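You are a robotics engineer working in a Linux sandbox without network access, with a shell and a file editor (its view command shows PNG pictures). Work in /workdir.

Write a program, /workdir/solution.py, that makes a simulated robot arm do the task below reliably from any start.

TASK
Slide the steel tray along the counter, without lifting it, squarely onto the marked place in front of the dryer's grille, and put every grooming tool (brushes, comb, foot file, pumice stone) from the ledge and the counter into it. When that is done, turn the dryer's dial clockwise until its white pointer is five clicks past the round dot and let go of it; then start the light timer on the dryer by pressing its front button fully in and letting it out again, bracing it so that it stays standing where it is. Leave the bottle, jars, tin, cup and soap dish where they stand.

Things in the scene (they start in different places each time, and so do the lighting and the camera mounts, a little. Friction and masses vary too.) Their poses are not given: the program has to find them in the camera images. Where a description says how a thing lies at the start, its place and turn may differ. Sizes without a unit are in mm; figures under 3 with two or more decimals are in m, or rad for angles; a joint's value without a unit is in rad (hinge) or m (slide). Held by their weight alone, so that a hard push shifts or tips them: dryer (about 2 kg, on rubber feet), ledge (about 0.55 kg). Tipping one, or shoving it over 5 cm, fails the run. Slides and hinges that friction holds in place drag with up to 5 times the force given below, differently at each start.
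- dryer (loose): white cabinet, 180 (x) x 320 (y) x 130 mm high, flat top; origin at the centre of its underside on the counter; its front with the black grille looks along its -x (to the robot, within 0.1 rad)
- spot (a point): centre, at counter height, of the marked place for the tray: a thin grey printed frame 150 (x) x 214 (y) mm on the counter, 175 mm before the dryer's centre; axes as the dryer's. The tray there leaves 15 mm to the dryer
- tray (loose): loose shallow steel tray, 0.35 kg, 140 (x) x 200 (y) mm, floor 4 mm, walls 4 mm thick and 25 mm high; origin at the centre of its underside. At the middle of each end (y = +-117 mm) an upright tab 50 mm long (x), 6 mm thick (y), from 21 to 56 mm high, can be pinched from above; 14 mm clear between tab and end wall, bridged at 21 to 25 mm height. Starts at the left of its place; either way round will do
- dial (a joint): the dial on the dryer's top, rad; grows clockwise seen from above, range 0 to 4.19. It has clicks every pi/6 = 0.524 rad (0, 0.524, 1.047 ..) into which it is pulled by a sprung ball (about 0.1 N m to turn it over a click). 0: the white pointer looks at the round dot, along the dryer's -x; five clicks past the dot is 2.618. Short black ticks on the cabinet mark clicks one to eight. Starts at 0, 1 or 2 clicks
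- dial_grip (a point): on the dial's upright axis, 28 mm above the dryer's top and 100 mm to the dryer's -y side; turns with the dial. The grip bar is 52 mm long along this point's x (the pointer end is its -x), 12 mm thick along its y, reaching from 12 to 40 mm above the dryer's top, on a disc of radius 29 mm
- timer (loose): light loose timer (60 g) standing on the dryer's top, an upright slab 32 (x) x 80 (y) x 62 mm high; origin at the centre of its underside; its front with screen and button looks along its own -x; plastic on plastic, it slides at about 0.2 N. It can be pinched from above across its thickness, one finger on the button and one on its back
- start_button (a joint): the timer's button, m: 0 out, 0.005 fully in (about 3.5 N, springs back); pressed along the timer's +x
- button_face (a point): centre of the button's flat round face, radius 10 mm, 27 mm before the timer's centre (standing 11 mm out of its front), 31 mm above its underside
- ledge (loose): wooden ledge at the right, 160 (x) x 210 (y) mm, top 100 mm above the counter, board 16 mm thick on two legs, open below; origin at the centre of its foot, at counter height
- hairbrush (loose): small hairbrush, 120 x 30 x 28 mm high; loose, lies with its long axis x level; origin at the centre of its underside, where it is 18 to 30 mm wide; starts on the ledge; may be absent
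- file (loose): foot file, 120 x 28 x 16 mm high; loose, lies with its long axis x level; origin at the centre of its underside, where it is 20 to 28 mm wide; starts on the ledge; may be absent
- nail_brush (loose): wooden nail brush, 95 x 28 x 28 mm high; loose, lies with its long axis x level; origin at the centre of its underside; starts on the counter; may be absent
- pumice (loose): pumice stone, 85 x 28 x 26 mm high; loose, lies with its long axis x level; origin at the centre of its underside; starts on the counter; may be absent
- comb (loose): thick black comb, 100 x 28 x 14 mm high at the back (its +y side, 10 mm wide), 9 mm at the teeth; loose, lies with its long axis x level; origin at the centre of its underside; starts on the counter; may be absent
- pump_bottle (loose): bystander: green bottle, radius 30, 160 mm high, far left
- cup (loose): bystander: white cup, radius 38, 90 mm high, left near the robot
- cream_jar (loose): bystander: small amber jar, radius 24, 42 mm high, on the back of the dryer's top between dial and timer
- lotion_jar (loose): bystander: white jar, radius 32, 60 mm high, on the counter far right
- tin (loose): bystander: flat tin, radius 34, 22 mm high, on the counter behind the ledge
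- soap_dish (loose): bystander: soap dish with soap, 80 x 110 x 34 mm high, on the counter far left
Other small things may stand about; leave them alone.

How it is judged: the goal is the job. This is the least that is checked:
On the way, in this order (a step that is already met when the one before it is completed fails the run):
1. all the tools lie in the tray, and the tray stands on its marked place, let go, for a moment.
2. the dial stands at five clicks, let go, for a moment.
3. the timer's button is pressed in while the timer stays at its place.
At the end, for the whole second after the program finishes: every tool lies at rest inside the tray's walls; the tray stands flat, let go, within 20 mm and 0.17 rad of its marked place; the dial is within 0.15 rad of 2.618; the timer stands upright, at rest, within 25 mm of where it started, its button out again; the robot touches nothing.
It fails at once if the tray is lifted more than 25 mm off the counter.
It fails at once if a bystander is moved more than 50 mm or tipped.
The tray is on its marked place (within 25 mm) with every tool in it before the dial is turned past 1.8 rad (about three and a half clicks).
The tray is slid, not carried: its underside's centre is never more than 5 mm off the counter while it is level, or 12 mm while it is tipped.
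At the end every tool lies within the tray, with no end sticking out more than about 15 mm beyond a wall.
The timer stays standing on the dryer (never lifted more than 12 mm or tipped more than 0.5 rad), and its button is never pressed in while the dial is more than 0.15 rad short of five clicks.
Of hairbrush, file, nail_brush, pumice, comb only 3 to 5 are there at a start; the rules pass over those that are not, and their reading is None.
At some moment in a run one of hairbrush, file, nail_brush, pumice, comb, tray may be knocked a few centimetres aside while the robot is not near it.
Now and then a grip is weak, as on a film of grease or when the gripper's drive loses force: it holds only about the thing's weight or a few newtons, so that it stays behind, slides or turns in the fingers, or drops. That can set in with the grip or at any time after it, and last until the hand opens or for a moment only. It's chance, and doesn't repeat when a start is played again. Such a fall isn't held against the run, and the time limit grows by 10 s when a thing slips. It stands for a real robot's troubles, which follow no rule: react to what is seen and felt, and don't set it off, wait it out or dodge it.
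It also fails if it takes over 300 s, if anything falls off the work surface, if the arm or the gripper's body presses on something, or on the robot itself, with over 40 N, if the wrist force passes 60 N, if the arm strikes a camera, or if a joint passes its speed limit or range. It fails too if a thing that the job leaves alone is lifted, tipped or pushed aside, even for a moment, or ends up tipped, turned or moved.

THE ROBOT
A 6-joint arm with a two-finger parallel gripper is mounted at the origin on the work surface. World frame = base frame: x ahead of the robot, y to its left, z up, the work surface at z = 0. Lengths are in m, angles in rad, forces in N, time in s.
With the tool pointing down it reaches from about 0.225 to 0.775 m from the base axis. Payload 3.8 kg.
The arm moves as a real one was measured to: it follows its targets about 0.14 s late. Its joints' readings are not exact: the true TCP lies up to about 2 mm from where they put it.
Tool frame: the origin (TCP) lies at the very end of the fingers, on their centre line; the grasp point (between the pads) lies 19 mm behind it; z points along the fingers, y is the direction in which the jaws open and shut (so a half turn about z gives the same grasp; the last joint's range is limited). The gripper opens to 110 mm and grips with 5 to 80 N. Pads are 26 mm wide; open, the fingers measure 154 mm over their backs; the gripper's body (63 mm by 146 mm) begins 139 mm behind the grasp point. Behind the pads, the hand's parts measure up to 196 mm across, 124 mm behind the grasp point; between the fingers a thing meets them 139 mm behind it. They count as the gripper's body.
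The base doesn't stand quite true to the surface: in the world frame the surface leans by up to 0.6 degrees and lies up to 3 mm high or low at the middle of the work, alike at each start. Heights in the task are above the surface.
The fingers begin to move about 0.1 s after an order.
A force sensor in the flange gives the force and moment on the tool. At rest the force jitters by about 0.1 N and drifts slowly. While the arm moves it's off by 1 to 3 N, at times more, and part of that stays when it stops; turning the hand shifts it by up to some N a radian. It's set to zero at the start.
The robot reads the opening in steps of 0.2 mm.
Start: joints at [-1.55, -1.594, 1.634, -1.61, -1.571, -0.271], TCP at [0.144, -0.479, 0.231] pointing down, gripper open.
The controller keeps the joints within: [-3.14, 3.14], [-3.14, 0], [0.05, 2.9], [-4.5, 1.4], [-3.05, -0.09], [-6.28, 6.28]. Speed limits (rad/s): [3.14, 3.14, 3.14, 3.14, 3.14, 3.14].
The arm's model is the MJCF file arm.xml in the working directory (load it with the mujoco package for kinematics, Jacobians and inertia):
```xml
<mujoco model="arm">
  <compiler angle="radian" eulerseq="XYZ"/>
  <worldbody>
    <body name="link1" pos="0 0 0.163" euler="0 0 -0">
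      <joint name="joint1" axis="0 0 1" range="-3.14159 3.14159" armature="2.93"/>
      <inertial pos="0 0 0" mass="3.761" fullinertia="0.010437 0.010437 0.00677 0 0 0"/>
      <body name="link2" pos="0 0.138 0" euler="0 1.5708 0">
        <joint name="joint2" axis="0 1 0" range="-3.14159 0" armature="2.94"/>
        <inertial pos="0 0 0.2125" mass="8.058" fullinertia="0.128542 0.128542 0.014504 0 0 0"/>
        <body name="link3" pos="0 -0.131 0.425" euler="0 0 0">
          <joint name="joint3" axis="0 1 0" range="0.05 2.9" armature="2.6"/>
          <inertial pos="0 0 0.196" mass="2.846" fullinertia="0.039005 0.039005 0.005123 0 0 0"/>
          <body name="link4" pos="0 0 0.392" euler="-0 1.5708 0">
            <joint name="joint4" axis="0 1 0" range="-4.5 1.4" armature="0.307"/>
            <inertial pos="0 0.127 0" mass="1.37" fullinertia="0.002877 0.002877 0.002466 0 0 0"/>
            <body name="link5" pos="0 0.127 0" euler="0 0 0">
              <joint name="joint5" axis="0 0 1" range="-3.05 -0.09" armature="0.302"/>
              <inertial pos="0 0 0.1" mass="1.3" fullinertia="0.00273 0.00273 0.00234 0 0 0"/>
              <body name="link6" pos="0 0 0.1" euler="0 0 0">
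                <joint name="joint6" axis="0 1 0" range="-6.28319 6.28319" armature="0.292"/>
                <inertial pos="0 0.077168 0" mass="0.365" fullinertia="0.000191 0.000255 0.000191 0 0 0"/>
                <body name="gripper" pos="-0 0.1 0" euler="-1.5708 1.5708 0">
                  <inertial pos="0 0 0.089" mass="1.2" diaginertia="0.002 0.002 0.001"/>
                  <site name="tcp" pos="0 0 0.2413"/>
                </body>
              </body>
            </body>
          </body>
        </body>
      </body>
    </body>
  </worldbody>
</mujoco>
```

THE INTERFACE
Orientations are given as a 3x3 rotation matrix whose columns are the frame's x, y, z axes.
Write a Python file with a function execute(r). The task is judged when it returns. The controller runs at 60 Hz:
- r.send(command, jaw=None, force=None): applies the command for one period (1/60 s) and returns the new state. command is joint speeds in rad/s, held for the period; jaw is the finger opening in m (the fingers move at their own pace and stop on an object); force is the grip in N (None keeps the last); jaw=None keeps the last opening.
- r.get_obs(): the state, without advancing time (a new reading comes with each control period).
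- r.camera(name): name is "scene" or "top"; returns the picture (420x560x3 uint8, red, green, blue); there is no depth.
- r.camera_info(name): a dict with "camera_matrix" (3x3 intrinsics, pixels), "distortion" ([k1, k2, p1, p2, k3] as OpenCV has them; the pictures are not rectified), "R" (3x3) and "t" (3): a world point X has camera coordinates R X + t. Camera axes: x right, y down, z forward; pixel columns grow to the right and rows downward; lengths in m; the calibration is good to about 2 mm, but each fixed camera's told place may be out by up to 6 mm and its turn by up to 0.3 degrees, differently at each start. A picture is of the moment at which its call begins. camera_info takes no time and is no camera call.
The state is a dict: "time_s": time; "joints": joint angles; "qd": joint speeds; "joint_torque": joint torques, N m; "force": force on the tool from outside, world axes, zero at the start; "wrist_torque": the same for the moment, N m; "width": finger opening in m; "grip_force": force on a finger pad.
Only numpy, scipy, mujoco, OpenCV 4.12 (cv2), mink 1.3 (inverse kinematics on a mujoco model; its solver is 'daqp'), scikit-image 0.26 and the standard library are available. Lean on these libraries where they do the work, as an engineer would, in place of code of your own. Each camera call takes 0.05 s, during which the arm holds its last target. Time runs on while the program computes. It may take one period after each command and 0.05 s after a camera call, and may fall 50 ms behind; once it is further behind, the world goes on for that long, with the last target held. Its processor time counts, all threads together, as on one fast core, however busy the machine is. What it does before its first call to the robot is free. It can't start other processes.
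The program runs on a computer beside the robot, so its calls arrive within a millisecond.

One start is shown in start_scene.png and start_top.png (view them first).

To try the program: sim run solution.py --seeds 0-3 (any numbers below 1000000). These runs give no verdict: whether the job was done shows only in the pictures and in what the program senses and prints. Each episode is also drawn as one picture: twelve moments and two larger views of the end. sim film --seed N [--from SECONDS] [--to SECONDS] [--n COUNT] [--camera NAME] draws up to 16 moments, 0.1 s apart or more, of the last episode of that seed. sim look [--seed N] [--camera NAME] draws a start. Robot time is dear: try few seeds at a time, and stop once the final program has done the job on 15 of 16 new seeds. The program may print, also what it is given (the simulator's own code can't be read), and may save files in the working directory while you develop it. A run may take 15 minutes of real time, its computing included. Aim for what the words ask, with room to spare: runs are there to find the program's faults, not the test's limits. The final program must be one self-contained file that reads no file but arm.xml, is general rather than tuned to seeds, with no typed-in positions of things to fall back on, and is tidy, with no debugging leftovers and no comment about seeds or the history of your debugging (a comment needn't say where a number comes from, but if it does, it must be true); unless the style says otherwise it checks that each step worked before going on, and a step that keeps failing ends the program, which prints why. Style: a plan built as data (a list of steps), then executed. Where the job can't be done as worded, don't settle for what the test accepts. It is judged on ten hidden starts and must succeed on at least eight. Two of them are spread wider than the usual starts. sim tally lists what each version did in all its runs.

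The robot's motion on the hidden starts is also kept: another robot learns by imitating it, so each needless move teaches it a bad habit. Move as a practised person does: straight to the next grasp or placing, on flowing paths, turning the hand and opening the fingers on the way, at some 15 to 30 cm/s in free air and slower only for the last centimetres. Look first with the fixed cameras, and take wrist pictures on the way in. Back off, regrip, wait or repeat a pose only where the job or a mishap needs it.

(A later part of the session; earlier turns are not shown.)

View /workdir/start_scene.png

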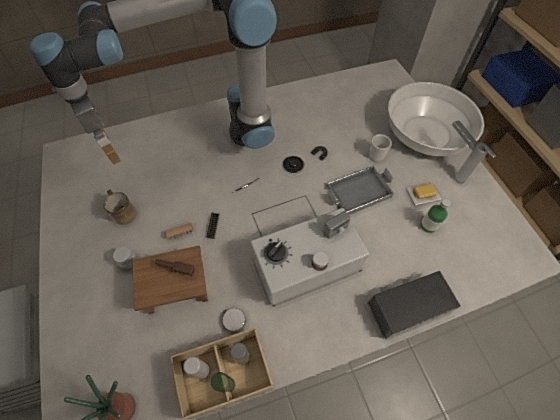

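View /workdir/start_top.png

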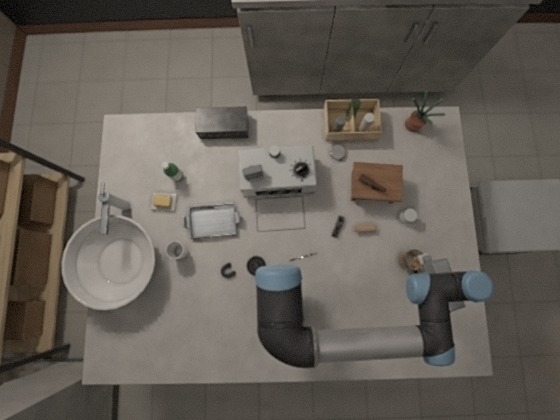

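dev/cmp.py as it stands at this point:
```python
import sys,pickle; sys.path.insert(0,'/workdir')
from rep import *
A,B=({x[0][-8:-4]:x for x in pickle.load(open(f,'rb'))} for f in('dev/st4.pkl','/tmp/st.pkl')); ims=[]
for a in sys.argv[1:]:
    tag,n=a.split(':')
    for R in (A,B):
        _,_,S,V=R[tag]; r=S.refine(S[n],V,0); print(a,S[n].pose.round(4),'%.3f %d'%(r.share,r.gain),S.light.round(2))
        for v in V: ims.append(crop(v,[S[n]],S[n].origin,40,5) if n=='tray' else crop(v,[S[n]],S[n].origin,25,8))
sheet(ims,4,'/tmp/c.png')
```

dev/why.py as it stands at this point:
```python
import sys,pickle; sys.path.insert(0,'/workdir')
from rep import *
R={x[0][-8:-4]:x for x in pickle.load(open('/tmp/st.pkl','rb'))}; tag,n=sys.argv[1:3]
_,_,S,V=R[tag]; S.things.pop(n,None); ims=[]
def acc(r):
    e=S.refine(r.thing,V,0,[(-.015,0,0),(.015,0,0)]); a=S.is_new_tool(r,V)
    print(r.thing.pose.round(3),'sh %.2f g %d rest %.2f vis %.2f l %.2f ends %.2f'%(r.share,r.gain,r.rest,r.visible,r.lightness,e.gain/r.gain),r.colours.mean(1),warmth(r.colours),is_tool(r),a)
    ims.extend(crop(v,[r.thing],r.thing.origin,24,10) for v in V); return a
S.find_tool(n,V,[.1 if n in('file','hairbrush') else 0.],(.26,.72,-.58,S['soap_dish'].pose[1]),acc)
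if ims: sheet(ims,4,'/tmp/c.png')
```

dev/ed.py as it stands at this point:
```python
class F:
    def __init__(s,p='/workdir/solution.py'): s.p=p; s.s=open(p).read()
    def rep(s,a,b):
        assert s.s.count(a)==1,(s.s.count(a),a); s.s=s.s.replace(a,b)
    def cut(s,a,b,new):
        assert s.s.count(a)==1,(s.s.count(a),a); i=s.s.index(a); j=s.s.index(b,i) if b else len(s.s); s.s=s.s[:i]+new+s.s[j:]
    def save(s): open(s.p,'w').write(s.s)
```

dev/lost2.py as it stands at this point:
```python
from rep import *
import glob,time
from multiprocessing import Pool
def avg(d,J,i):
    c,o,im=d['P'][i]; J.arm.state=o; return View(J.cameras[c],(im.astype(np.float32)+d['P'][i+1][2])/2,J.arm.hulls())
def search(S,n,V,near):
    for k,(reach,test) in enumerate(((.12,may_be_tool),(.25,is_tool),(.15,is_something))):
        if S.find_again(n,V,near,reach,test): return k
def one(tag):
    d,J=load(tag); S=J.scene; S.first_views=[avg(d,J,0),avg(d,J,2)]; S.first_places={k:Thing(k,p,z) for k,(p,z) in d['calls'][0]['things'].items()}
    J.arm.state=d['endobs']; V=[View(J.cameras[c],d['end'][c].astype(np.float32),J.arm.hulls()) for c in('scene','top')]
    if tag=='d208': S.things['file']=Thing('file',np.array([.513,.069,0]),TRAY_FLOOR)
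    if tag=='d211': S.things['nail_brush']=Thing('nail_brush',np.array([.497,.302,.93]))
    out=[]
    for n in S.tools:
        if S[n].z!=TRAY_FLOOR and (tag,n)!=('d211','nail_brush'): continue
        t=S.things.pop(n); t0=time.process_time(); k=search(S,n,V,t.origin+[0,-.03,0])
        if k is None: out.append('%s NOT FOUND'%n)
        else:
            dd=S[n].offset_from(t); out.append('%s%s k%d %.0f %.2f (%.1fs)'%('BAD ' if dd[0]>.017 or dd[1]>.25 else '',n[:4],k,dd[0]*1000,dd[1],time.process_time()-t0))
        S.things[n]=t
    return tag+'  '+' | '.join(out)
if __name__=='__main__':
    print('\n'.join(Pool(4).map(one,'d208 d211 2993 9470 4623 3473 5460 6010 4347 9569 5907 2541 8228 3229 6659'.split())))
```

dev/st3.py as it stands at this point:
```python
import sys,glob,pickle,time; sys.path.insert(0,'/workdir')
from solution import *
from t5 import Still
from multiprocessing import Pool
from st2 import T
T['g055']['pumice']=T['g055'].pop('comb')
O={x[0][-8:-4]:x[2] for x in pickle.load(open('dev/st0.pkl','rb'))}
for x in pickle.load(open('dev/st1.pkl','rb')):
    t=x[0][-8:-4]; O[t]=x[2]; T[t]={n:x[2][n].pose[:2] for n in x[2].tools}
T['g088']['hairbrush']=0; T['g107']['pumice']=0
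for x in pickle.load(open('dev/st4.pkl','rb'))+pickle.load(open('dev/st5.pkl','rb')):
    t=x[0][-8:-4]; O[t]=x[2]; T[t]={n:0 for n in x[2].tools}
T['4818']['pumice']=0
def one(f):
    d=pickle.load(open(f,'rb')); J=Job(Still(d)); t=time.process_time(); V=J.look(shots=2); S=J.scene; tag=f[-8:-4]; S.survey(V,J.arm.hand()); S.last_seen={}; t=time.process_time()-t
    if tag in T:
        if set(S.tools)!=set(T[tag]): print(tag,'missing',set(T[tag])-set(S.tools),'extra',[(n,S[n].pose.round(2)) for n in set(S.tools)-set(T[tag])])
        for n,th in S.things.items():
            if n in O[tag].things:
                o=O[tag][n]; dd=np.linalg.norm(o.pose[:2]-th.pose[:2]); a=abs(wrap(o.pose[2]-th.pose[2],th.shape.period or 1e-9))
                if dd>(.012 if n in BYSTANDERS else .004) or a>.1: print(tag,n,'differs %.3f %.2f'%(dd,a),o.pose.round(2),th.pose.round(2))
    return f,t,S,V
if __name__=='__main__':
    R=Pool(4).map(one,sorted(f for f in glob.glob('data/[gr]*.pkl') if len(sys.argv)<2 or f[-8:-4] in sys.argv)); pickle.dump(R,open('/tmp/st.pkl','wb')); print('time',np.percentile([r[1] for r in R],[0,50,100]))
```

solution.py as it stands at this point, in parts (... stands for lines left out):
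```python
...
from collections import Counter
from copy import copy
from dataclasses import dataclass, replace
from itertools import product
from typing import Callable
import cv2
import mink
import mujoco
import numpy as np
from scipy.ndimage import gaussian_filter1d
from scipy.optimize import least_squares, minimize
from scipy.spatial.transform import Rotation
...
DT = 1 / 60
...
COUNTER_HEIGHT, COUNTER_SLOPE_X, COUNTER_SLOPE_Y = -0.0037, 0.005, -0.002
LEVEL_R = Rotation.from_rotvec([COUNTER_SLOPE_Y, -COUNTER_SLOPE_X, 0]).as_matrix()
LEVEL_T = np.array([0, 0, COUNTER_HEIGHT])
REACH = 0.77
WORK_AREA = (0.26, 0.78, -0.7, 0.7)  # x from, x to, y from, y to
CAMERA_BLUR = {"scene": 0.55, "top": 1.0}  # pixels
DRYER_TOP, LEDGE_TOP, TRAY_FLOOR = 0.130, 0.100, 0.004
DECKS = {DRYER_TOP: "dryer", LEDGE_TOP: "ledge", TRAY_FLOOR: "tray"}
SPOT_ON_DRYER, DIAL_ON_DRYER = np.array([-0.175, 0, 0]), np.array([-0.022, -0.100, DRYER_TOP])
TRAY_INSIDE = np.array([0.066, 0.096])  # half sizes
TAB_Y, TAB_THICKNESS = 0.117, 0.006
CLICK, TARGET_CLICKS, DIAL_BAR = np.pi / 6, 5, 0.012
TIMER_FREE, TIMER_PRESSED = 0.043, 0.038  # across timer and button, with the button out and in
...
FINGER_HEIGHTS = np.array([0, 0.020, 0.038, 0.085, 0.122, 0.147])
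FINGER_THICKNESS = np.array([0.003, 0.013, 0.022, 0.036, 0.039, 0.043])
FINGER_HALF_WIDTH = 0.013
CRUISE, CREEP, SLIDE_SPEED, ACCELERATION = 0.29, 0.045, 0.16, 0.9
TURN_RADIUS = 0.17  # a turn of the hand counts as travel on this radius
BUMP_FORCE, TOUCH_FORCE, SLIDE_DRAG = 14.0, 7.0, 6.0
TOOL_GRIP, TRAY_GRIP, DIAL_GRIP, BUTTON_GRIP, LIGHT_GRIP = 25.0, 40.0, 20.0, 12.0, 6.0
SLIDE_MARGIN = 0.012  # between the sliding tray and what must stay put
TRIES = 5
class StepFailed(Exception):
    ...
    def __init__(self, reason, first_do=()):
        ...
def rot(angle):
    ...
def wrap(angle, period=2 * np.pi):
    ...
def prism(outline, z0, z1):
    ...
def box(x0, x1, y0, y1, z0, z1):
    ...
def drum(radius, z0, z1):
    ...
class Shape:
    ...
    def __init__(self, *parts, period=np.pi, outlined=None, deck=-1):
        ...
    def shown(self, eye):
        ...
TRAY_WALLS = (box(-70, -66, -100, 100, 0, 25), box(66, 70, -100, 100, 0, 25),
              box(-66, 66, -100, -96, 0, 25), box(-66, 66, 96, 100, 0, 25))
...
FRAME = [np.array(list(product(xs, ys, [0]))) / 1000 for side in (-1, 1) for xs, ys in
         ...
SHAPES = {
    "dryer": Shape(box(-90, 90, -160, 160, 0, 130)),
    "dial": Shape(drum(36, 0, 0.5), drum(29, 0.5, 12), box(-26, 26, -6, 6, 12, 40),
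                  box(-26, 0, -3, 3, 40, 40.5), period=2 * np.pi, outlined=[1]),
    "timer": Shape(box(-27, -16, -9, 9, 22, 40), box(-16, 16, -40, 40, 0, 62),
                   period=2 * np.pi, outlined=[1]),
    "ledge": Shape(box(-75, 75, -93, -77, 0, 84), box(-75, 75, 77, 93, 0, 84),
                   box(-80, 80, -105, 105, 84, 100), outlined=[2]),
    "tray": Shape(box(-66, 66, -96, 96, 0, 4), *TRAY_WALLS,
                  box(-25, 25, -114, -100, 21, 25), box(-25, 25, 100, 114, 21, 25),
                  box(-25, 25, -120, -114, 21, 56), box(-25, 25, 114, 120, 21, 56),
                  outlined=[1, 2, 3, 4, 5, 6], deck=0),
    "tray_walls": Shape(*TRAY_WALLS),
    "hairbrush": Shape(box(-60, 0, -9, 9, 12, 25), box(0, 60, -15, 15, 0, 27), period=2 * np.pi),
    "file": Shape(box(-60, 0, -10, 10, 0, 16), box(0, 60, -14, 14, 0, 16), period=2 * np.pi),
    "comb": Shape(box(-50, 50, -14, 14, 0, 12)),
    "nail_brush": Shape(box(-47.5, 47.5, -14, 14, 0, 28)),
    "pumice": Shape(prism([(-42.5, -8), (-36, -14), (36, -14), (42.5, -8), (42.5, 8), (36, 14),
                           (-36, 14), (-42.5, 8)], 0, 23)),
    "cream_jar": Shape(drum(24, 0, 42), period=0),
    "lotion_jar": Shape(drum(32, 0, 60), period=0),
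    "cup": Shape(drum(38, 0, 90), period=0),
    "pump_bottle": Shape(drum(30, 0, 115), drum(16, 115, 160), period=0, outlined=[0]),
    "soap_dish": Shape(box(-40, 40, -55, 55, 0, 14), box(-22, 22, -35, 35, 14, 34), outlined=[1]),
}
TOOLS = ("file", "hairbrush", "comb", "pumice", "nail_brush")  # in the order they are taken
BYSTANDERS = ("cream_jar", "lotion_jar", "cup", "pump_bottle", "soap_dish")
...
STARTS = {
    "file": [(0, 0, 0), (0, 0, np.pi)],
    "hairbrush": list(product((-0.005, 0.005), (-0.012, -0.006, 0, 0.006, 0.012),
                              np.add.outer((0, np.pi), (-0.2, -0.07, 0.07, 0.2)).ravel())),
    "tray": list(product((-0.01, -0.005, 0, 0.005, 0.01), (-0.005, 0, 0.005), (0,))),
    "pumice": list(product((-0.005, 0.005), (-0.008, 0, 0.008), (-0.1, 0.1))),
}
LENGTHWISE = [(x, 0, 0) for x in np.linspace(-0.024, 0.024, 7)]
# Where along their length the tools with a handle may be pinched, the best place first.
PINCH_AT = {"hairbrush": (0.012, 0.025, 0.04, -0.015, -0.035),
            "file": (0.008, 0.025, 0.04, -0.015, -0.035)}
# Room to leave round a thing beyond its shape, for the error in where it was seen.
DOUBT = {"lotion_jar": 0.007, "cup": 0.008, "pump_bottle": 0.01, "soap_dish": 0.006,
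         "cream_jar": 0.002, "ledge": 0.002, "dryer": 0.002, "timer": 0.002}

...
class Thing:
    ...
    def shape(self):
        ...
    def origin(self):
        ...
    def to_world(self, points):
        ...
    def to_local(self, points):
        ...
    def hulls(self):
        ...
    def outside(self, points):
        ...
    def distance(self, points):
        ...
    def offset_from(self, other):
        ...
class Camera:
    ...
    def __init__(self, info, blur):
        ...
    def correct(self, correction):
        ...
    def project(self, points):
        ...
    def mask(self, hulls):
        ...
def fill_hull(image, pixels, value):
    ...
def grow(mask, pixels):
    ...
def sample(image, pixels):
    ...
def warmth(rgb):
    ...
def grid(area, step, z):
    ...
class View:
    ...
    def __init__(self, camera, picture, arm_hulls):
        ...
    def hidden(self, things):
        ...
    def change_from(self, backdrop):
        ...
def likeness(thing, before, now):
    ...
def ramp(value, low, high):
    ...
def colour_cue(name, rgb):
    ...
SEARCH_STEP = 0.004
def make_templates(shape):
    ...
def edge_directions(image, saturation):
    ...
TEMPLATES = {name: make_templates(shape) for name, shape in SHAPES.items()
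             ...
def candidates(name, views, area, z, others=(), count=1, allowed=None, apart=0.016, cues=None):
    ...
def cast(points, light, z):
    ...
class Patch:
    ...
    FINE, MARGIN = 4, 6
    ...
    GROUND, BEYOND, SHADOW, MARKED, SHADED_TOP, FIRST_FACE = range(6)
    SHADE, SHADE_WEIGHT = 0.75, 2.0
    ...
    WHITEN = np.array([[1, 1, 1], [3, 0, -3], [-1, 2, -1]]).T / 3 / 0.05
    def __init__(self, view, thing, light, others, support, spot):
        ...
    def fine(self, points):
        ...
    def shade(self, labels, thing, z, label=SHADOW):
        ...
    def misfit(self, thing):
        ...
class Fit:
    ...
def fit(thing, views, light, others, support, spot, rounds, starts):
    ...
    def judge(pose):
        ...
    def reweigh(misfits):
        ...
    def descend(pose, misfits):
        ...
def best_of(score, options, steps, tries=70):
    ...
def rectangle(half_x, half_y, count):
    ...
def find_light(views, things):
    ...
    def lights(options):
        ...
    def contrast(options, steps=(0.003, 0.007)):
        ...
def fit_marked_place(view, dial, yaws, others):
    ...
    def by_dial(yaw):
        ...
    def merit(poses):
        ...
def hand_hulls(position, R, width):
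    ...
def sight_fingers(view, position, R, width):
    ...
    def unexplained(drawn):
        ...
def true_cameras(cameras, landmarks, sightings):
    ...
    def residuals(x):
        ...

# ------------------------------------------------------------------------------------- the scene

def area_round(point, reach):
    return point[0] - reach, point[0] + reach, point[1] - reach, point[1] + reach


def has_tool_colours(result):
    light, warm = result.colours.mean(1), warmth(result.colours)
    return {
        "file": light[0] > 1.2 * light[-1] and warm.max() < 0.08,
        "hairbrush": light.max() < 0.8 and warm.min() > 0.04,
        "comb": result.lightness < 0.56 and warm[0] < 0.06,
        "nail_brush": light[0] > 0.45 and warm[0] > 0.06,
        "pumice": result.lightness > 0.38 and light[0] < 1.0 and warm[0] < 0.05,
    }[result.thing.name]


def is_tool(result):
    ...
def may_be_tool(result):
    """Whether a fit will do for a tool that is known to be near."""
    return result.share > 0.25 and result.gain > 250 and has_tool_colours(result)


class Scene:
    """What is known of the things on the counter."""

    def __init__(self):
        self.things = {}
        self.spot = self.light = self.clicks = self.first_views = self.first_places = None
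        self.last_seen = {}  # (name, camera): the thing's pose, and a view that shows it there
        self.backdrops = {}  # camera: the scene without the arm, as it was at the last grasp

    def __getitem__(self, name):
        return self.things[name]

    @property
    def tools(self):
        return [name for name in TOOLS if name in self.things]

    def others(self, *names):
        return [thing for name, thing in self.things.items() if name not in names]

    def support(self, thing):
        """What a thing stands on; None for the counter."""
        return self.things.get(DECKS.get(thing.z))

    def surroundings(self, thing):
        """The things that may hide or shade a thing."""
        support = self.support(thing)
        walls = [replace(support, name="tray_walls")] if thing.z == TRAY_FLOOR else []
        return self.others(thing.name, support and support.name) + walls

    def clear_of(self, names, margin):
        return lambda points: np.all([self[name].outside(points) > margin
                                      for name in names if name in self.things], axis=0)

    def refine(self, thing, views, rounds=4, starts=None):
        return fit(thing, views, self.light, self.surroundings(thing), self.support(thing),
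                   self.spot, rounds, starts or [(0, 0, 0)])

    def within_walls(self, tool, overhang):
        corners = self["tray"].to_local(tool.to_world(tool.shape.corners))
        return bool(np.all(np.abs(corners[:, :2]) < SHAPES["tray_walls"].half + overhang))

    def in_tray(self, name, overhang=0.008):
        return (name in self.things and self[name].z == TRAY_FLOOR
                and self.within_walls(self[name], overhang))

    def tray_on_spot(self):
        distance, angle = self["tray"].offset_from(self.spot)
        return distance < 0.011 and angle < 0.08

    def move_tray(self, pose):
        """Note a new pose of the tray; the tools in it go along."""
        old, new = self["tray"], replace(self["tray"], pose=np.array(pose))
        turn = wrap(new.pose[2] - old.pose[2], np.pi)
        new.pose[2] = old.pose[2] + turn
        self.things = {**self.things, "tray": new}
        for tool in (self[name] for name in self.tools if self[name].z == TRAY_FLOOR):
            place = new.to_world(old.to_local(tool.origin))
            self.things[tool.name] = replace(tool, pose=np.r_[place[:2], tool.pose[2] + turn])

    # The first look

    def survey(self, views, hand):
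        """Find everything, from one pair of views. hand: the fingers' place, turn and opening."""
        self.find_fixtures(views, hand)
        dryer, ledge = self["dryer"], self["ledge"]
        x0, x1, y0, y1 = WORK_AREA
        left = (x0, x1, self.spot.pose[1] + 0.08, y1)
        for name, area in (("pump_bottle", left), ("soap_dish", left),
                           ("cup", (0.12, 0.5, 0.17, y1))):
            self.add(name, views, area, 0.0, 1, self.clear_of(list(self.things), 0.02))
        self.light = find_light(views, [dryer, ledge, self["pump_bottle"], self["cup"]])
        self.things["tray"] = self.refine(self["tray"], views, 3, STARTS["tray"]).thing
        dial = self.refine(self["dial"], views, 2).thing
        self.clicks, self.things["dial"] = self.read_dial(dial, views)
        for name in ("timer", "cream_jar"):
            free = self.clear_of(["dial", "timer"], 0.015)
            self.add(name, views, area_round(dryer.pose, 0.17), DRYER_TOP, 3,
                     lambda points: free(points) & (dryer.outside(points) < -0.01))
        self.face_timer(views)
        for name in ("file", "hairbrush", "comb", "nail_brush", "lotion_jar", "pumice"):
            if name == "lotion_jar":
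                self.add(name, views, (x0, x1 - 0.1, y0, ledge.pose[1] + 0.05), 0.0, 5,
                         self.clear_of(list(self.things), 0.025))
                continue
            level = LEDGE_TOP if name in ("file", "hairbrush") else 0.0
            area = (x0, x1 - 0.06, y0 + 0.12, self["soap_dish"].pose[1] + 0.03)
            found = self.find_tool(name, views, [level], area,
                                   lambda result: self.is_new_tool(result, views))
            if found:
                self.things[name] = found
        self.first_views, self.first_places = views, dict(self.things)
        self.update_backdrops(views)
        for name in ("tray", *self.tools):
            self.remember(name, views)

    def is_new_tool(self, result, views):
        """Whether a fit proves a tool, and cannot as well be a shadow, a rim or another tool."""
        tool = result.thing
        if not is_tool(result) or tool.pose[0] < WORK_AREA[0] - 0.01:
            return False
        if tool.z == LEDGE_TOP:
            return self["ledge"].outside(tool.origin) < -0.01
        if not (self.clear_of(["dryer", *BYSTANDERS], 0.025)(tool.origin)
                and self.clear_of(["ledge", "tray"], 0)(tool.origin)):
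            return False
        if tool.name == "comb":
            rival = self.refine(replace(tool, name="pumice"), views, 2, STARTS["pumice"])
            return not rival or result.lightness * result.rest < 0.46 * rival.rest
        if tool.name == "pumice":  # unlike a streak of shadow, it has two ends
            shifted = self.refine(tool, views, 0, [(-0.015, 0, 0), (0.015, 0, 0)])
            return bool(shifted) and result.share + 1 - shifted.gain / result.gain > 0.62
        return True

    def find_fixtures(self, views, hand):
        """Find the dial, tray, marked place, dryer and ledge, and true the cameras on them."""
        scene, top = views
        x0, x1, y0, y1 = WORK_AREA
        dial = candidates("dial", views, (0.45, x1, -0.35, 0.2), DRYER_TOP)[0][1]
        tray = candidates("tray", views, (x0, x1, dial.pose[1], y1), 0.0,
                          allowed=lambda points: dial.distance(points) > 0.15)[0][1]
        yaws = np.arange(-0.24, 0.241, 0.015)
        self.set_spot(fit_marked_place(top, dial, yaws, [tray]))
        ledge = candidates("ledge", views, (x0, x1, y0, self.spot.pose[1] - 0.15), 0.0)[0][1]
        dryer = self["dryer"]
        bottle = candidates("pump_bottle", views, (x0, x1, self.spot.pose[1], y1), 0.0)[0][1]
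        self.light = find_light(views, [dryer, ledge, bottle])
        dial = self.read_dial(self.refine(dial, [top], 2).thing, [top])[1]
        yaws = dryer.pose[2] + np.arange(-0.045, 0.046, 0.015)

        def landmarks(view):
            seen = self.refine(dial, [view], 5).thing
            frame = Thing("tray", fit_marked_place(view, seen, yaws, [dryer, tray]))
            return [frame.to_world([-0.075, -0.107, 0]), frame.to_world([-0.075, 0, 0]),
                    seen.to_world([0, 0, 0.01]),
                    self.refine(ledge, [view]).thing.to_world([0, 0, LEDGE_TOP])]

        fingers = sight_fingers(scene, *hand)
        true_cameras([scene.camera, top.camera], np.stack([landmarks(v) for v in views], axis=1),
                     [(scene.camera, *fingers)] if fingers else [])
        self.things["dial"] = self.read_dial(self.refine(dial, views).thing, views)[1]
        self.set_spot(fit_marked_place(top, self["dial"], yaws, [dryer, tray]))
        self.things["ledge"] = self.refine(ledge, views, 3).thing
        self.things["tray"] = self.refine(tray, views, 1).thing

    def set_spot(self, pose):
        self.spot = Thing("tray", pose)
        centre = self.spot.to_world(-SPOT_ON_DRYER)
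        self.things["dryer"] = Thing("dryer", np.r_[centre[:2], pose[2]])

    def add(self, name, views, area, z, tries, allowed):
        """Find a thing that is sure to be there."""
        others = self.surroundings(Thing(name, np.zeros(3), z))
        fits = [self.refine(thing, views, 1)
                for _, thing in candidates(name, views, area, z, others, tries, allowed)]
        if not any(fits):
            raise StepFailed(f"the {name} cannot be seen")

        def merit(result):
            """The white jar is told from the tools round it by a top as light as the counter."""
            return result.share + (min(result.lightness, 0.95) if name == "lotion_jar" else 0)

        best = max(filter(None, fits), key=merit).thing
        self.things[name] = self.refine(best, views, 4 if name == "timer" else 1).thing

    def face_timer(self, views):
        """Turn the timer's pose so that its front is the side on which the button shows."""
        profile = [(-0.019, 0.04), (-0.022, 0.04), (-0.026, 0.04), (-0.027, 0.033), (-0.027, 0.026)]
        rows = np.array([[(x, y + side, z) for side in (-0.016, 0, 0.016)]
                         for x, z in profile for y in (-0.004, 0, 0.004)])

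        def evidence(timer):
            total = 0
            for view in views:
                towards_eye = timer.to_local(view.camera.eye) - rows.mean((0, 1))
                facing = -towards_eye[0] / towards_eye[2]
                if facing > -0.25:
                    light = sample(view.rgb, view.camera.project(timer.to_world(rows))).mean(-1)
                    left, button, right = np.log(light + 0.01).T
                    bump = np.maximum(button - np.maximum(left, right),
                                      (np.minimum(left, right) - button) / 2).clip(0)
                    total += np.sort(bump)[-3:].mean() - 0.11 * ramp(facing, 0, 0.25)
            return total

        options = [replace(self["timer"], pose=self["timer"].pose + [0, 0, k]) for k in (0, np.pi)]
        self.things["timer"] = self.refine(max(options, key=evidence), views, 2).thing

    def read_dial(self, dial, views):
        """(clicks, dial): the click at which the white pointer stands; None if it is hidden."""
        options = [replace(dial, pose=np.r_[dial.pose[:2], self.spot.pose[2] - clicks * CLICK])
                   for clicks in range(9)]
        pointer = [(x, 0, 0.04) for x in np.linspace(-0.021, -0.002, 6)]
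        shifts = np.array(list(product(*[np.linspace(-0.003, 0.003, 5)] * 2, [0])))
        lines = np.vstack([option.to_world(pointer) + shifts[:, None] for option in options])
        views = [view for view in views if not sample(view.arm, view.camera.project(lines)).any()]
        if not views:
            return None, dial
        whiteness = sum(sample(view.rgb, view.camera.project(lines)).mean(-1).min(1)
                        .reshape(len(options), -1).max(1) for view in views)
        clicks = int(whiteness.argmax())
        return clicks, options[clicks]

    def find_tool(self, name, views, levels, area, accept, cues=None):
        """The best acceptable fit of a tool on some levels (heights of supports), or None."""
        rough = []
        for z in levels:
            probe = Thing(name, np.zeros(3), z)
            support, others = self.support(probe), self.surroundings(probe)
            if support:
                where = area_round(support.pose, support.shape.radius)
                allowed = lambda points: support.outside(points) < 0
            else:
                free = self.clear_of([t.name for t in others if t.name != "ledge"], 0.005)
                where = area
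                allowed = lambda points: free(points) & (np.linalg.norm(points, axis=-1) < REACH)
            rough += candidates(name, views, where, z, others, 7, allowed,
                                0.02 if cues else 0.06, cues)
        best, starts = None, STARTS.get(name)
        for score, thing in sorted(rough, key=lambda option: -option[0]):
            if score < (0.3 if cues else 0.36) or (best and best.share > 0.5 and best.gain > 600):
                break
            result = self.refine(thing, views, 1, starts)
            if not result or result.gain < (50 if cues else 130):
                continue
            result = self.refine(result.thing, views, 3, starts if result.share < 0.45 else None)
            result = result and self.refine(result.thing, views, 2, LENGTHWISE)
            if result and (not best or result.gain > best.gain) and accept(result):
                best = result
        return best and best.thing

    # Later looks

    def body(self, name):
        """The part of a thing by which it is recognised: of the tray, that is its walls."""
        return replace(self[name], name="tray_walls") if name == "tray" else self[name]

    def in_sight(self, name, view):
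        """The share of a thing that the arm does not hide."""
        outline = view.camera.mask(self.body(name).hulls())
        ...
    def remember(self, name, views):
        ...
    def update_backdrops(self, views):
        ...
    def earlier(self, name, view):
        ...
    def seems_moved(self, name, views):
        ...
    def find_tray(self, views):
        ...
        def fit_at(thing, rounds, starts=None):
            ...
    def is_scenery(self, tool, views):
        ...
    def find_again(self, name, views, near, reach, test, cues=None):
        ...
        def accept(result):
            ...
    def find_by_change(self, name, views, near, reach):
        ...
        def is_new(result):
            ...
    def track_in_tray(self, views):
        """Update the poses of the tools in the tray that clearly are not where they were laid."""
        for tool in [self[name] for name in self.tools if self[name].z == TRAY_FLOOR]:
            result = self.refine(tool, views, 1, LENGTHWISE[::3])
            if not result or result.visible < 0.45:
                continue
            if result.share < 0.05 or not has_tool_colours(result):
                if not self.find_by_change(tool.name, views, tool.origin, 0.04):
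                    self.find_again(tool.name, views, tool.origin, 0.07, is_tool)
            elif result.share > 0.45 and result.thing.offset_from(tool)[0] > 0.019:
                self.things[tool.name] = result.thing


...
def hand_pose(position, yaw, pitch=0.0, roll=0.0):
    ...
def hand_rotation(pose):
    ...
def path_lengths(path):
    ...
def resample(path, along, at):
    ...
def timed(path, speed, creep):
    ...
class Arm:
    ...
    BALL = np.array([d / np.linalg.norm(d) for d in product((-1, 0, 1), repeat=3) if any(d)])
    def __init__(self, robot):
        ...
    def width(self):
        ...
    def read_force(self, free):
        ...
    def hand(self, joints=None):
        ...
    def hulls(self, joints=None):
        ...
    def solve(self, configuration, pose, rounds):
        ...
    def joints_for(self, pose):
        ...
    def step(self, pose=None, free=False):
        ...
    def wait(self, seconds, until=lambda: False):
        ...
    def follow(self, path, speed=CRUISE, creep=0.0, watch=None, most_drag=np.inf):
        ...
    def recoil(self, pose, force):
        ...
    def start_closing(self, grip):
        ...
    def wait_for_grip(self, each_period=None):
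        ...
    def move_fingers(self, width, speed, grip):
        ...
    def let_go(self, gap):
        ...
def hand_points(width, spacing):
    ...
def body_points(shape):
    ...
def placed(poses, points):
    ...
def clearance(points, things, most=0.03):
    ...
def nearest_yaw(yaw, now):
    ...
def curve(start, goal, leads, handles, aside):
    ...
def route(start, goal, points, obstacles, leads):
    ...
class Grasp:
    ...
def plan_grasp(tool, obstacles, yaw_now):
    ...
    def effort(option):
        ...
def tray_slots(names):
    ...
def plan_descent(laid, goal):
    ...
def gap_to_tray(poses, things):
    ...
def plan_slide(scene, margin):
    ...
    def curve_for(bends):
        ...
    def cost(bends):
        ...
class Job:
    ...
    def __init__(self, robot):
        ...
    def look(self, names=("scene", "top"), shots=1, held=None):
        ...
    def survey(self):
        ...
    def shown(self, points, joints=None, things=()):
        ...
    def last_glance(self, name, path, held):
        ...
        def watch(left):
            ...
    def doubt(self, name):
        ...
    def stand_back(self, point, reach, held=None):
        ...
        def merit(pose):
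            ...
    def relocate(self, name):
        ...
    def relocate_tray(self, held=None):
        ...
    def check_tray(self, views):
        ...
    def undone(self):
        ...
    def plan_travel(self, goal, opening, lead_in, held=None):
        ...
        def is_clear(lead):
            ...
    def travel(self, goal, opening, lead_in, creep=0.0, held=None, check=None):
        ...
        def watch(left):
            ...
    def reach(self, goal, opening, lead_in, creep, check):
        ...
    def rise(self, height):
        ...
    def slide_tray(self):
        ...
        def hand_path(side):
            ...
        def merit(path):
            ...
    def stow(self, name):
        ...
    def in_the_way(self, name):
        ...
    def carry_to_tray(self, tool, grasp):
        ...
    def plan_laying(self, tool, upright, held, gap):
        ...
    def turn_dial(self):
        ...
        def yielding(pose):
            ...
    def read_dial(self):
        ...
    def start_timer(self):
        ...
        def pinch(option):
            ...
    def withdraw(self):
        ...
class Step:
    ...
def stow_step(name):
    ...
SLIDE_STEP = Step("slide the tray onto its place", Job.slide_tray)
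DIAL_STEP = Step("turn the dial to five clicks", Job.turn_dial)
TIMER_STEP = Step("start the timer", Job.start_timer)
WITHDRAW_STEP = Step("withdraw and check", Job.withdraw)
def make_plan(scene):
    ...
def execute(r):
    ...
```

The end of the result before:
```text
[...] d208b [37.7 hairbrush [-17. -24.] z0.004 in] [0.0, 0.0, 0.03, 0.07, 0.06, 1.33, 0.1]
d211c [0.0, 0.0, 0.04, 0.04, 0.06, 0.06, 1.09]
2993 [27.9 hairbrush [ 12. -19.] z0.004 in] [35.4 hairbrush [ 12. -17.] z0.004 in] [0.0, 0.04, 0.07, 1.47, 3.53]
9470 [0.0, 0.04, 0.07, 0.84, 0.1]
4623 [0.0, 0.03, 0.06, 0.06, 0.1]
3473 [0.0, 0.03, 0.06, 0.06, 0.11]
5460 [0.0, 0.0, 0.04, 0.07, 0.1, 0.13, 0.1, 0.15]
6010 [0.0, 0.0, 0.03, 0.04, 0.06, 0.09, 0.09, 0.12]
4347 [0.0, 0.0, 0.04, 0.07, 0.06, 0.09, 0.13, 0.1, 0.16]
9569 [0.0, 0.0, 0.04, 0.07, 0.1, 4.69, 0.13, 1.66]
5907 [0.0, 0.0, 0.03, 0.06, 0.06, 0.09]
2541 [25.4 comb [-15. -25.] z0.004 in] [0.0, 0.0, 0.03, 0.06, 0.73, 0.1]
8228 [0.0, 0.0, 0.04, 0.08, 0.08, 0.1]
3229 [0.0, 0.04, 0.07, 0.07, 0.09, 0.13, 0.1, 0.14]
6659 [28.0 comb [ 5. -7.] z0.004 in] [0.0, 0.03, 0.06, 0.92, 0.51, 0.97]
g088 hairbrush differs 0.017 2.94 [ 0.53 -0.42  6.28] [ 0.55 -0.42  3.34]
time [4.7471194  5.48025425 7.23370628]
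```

```bash
cd /workdir && export OPENBLAS_NUM_THREADS=1 OMP_NUM_THREADS=1 PYTHONUNBUFFERED=1 && python dev/cmp.py g088:hairbrush; python dev/why.py g088 hairbrush >/dev/null;  python dev/cmp.py g088:hairbrush >/dev/null
```

View /tmp/c.png

```text
g088:hairbrush [ 0.531  -0.4176  6.2848] 0.335 655 [0.57 0.92 1.48]
g088:hairbrush [ 0.5482 -0.4171  3.344 ] 0.169 311 [0.57 0.92 1.48]
```

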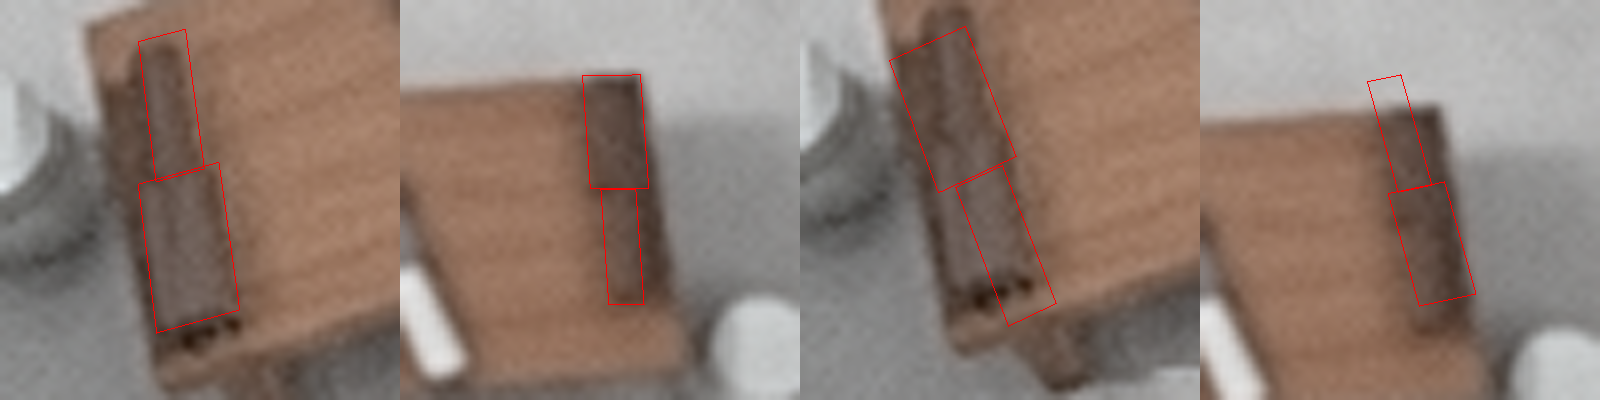

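```bash
cd /workdir/dev && export OPENBLAS_NUM_THREADS=1 OMP_NUM_THREADS=1 PYTHONUNBUFFERED=1 && cat > e27.py <<'E'
from ed import F
f=F()
f.rep('''            result = result and self.refine(result.thing, views, 2, LENGTHWISE)
''','''            result = result and self.settle_lengthwise(result, views)
''')
f.rep('''        return best and best.thing

''','''        return best and best.thing

    def settle_lengthwise(self, result, views):
        """The better of a fit and one shifted along the tool, whose ends can be hard to see."""
        shifted = self.refine(result.thing, views, 2, LENGTHWISE)
        if not shifted or shifted.thing.offset_from(result.thing)[0] < 0.008:
            return shifted
        shifted = self.refine(shifted.thing, views, 1)
        return shifted if shifted and shifted.share > result.share else result

''')
f.save()
E
python e27.py; cd ..; python dev/st3.py; python dev/lost4.py | grep -E 'BAD|NONE NONE'; cat > dev/lost7.py <<'E'
from lost2 import *
d,J=load('d212'); S=J.scene; S.first_views=[avg(d,J,0),avg(d,J,2)]; S.first_places={k:Thing(k,p,z) for k,(p,z) in d['calls'][0]['things'].items()}
S.update_backdrops(S.first_views)
c=d['calls'][2]; S.update_backdrops([view(d,J,i) for i in range(c['pic']-2,c['pic'])])
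c=d['calls'][3]; V=[avg(d,J,c['pic']-4),avg(d,J,c['pic']-2)]; S.things={k:Thing(k,p,z) for k,(p,z) in c['things'].items()}; near=np.array([.524,-.177,0]); ims=[]
print('was',d['calls'][4]['things']['file'])
for how in(lambda:S.find_again('file',V,near,.12,is_tool),lambda:S.find_by_change('file',V,near,.14),lambda:S.find_again('file',V,near,.12,may_be_tool)):
    if how(): t=S.things.pop('file'); print(t); ims+=[crop(v,[t],t.origin,30,7) for v in V]
    else: print(None)
sheet(ims,4,'/tmp/c.png')
E
python dev/lost7.py
```

View /tmp/c.png

```text
g088 hairbrush differs 0.044 2.87 [ 0.53 -0.42  6.28] [ 0.57 -0.41  3.42]
3473 missing set() extra [('pumice', array([0.25, 0.56, 0.32]))]
time [4.63821144 5.3530144  6.71949273]
d211  hair 2,0.01 2,0.01 | pumi BAD30,0.03 BAD33,0.18 | nail NONE 1,0.01
6010  hair 2,0.03 4,0.02 | comb 4,0.01 4,0.01 | pumi NONE BAD17,0.00 | nail 2,0.00 2,0.00
4347  file NONE 3,0.01 | hair NONE 4,0.06 | comb 2,0.00 2,0.00 | pumi NONE 4,0.04 | nail NONE BAD22,0.01
9569  file NONE 1,0.00 | hair NONE 3,0.02 | comb 3,0.01 3,0.01 | pumi NONE BAD63,0.01 | nail 3,0.01 3,0.01
was (array([ 0.54469709, -0.1310114 ,  6.49268136]), 0.0)
None
None
None
Traceback (most recent call last):
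  File "/workdir/dev/lost7.py", line 10, in <module>
    sheet(ims,4,'/tmp/c.png')
    ~~~~~^^^^^^^^^^^^^^^^^^^^
  File "/workdir/dev/rep.py", line 22, in sheet
    ims=ims+[ims[0]*0]*(-len(ims)%n); save(path,np.vstack([np.hstack(ims[i:i+n]) for i in range(0,len(ims),n)]))
             ~~~^^^
IndexError: list index out of range
```

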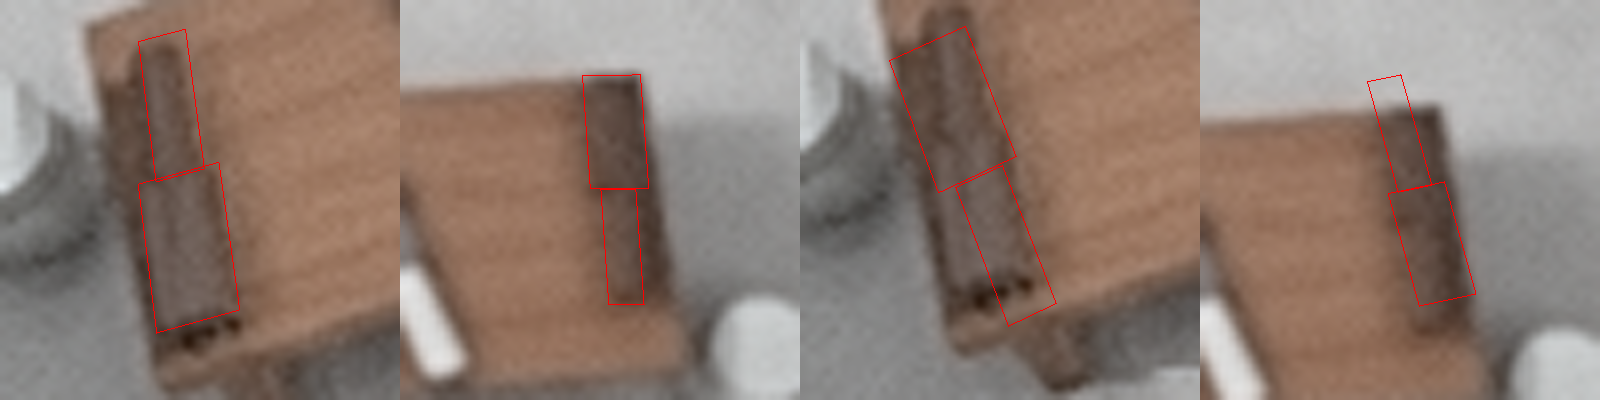

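```bash
cd /workdir/dev && export OPENBLAS_NUM_THREADS=1 OMP_NUM_THREADS=1 PYTHONUNBUFFERED=1 && cat > e28.py <<'E'
from ed import F
f=F()
f.rep('''self.settle_lengthwise(result, views)
''','''self.refine(result.thing, views, 2, lengthwise(0.008))
''')
f.cut('    def settle_lengthwise','    # Later looks','')
f.rep('''LENGTHWISE = [(x, 0, 0) for x in np.linspace(-0.024, 0.024, 7)]
''','')
f.rep('LENGTHWISE[::3]','lengthwise(0.024)')
f.rep('''def has_tool_colours(''','''def lengthwise(shift):
    """Starts for a fit: in place, and shifted both ways along the thing."""
    return [(0, 0, 0), (-shift, 0, 0), (shift, 0, 0)]


def has_tool_colours(''')
f.rep('[(-0.015, 0, 0), (0.015, 0, 0)])','lengthwise(0.015)[1:])')
f.rep('self["soap_dish"].pose[1] + 0.03)','self["pump_bottle"].pose[1] + 0.02)')
f.save()
E
python e28.py; cd ..; python - <<'E'
import sys,pickle; sys.path.insert(0,'.')
import numpy as np
R=pickle.load(open('dev/st4.pkl','rb'))+pickle.load(open('dev/st5.pkl','rb'))
print(np.sort([S['pump_bottle'].pose[1]-max(S[n].pose[1] for n in S.tools) for _,_,S,_ in R])[:8].round(3))
E
python dev/st3.py; python dev/lost4.py | grep -E 'BAD|NONE NONE'; python dev/lost7.py
```

```text
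[0.024 0.031 0.038 0.039 0.049 0.052 0.057 0.06 ]
time [3.08443497 4.58798408 7.28677501]
d211  hair 2,0.01 2,0.01 | pumi BAD30,0.03 BAD33,0.18 | nail NONE 1,0.01
9569  file NONE 1,0.00 | hair NONE 3,0.02 | comb 3,0.01 3,0.01 | pumi NONE BAD63,0.01 | nail 3,0.01 3,0.01
5907  hair 5,0.04 5,0.02 | pumi NONE BAD22,0.09 | nail 3,0.01 3,0.01
was (array([ 0.54469709, -0.1310114 ,  6.49268136]), 0.0)
None
None
None
Traceback (most recent call last):
  File "/workdir/dev/lost7.py", line 10, in <module>
    sheet(ims,4,'/tmp/c.png')
    ~~~~~^^^^^^^^^^^^^^^^^^^^
  File "/workdir/dev/rep.py", line 22, in sheet
    ims=ims+[ims[0]*0]*(-len(ims)%n); save(path,np.vstack([np.hstack(ims[i:i+n]) for i in range(0,len(ims),n)]))
             ~~~^^^
IndexError: list index out of range
```

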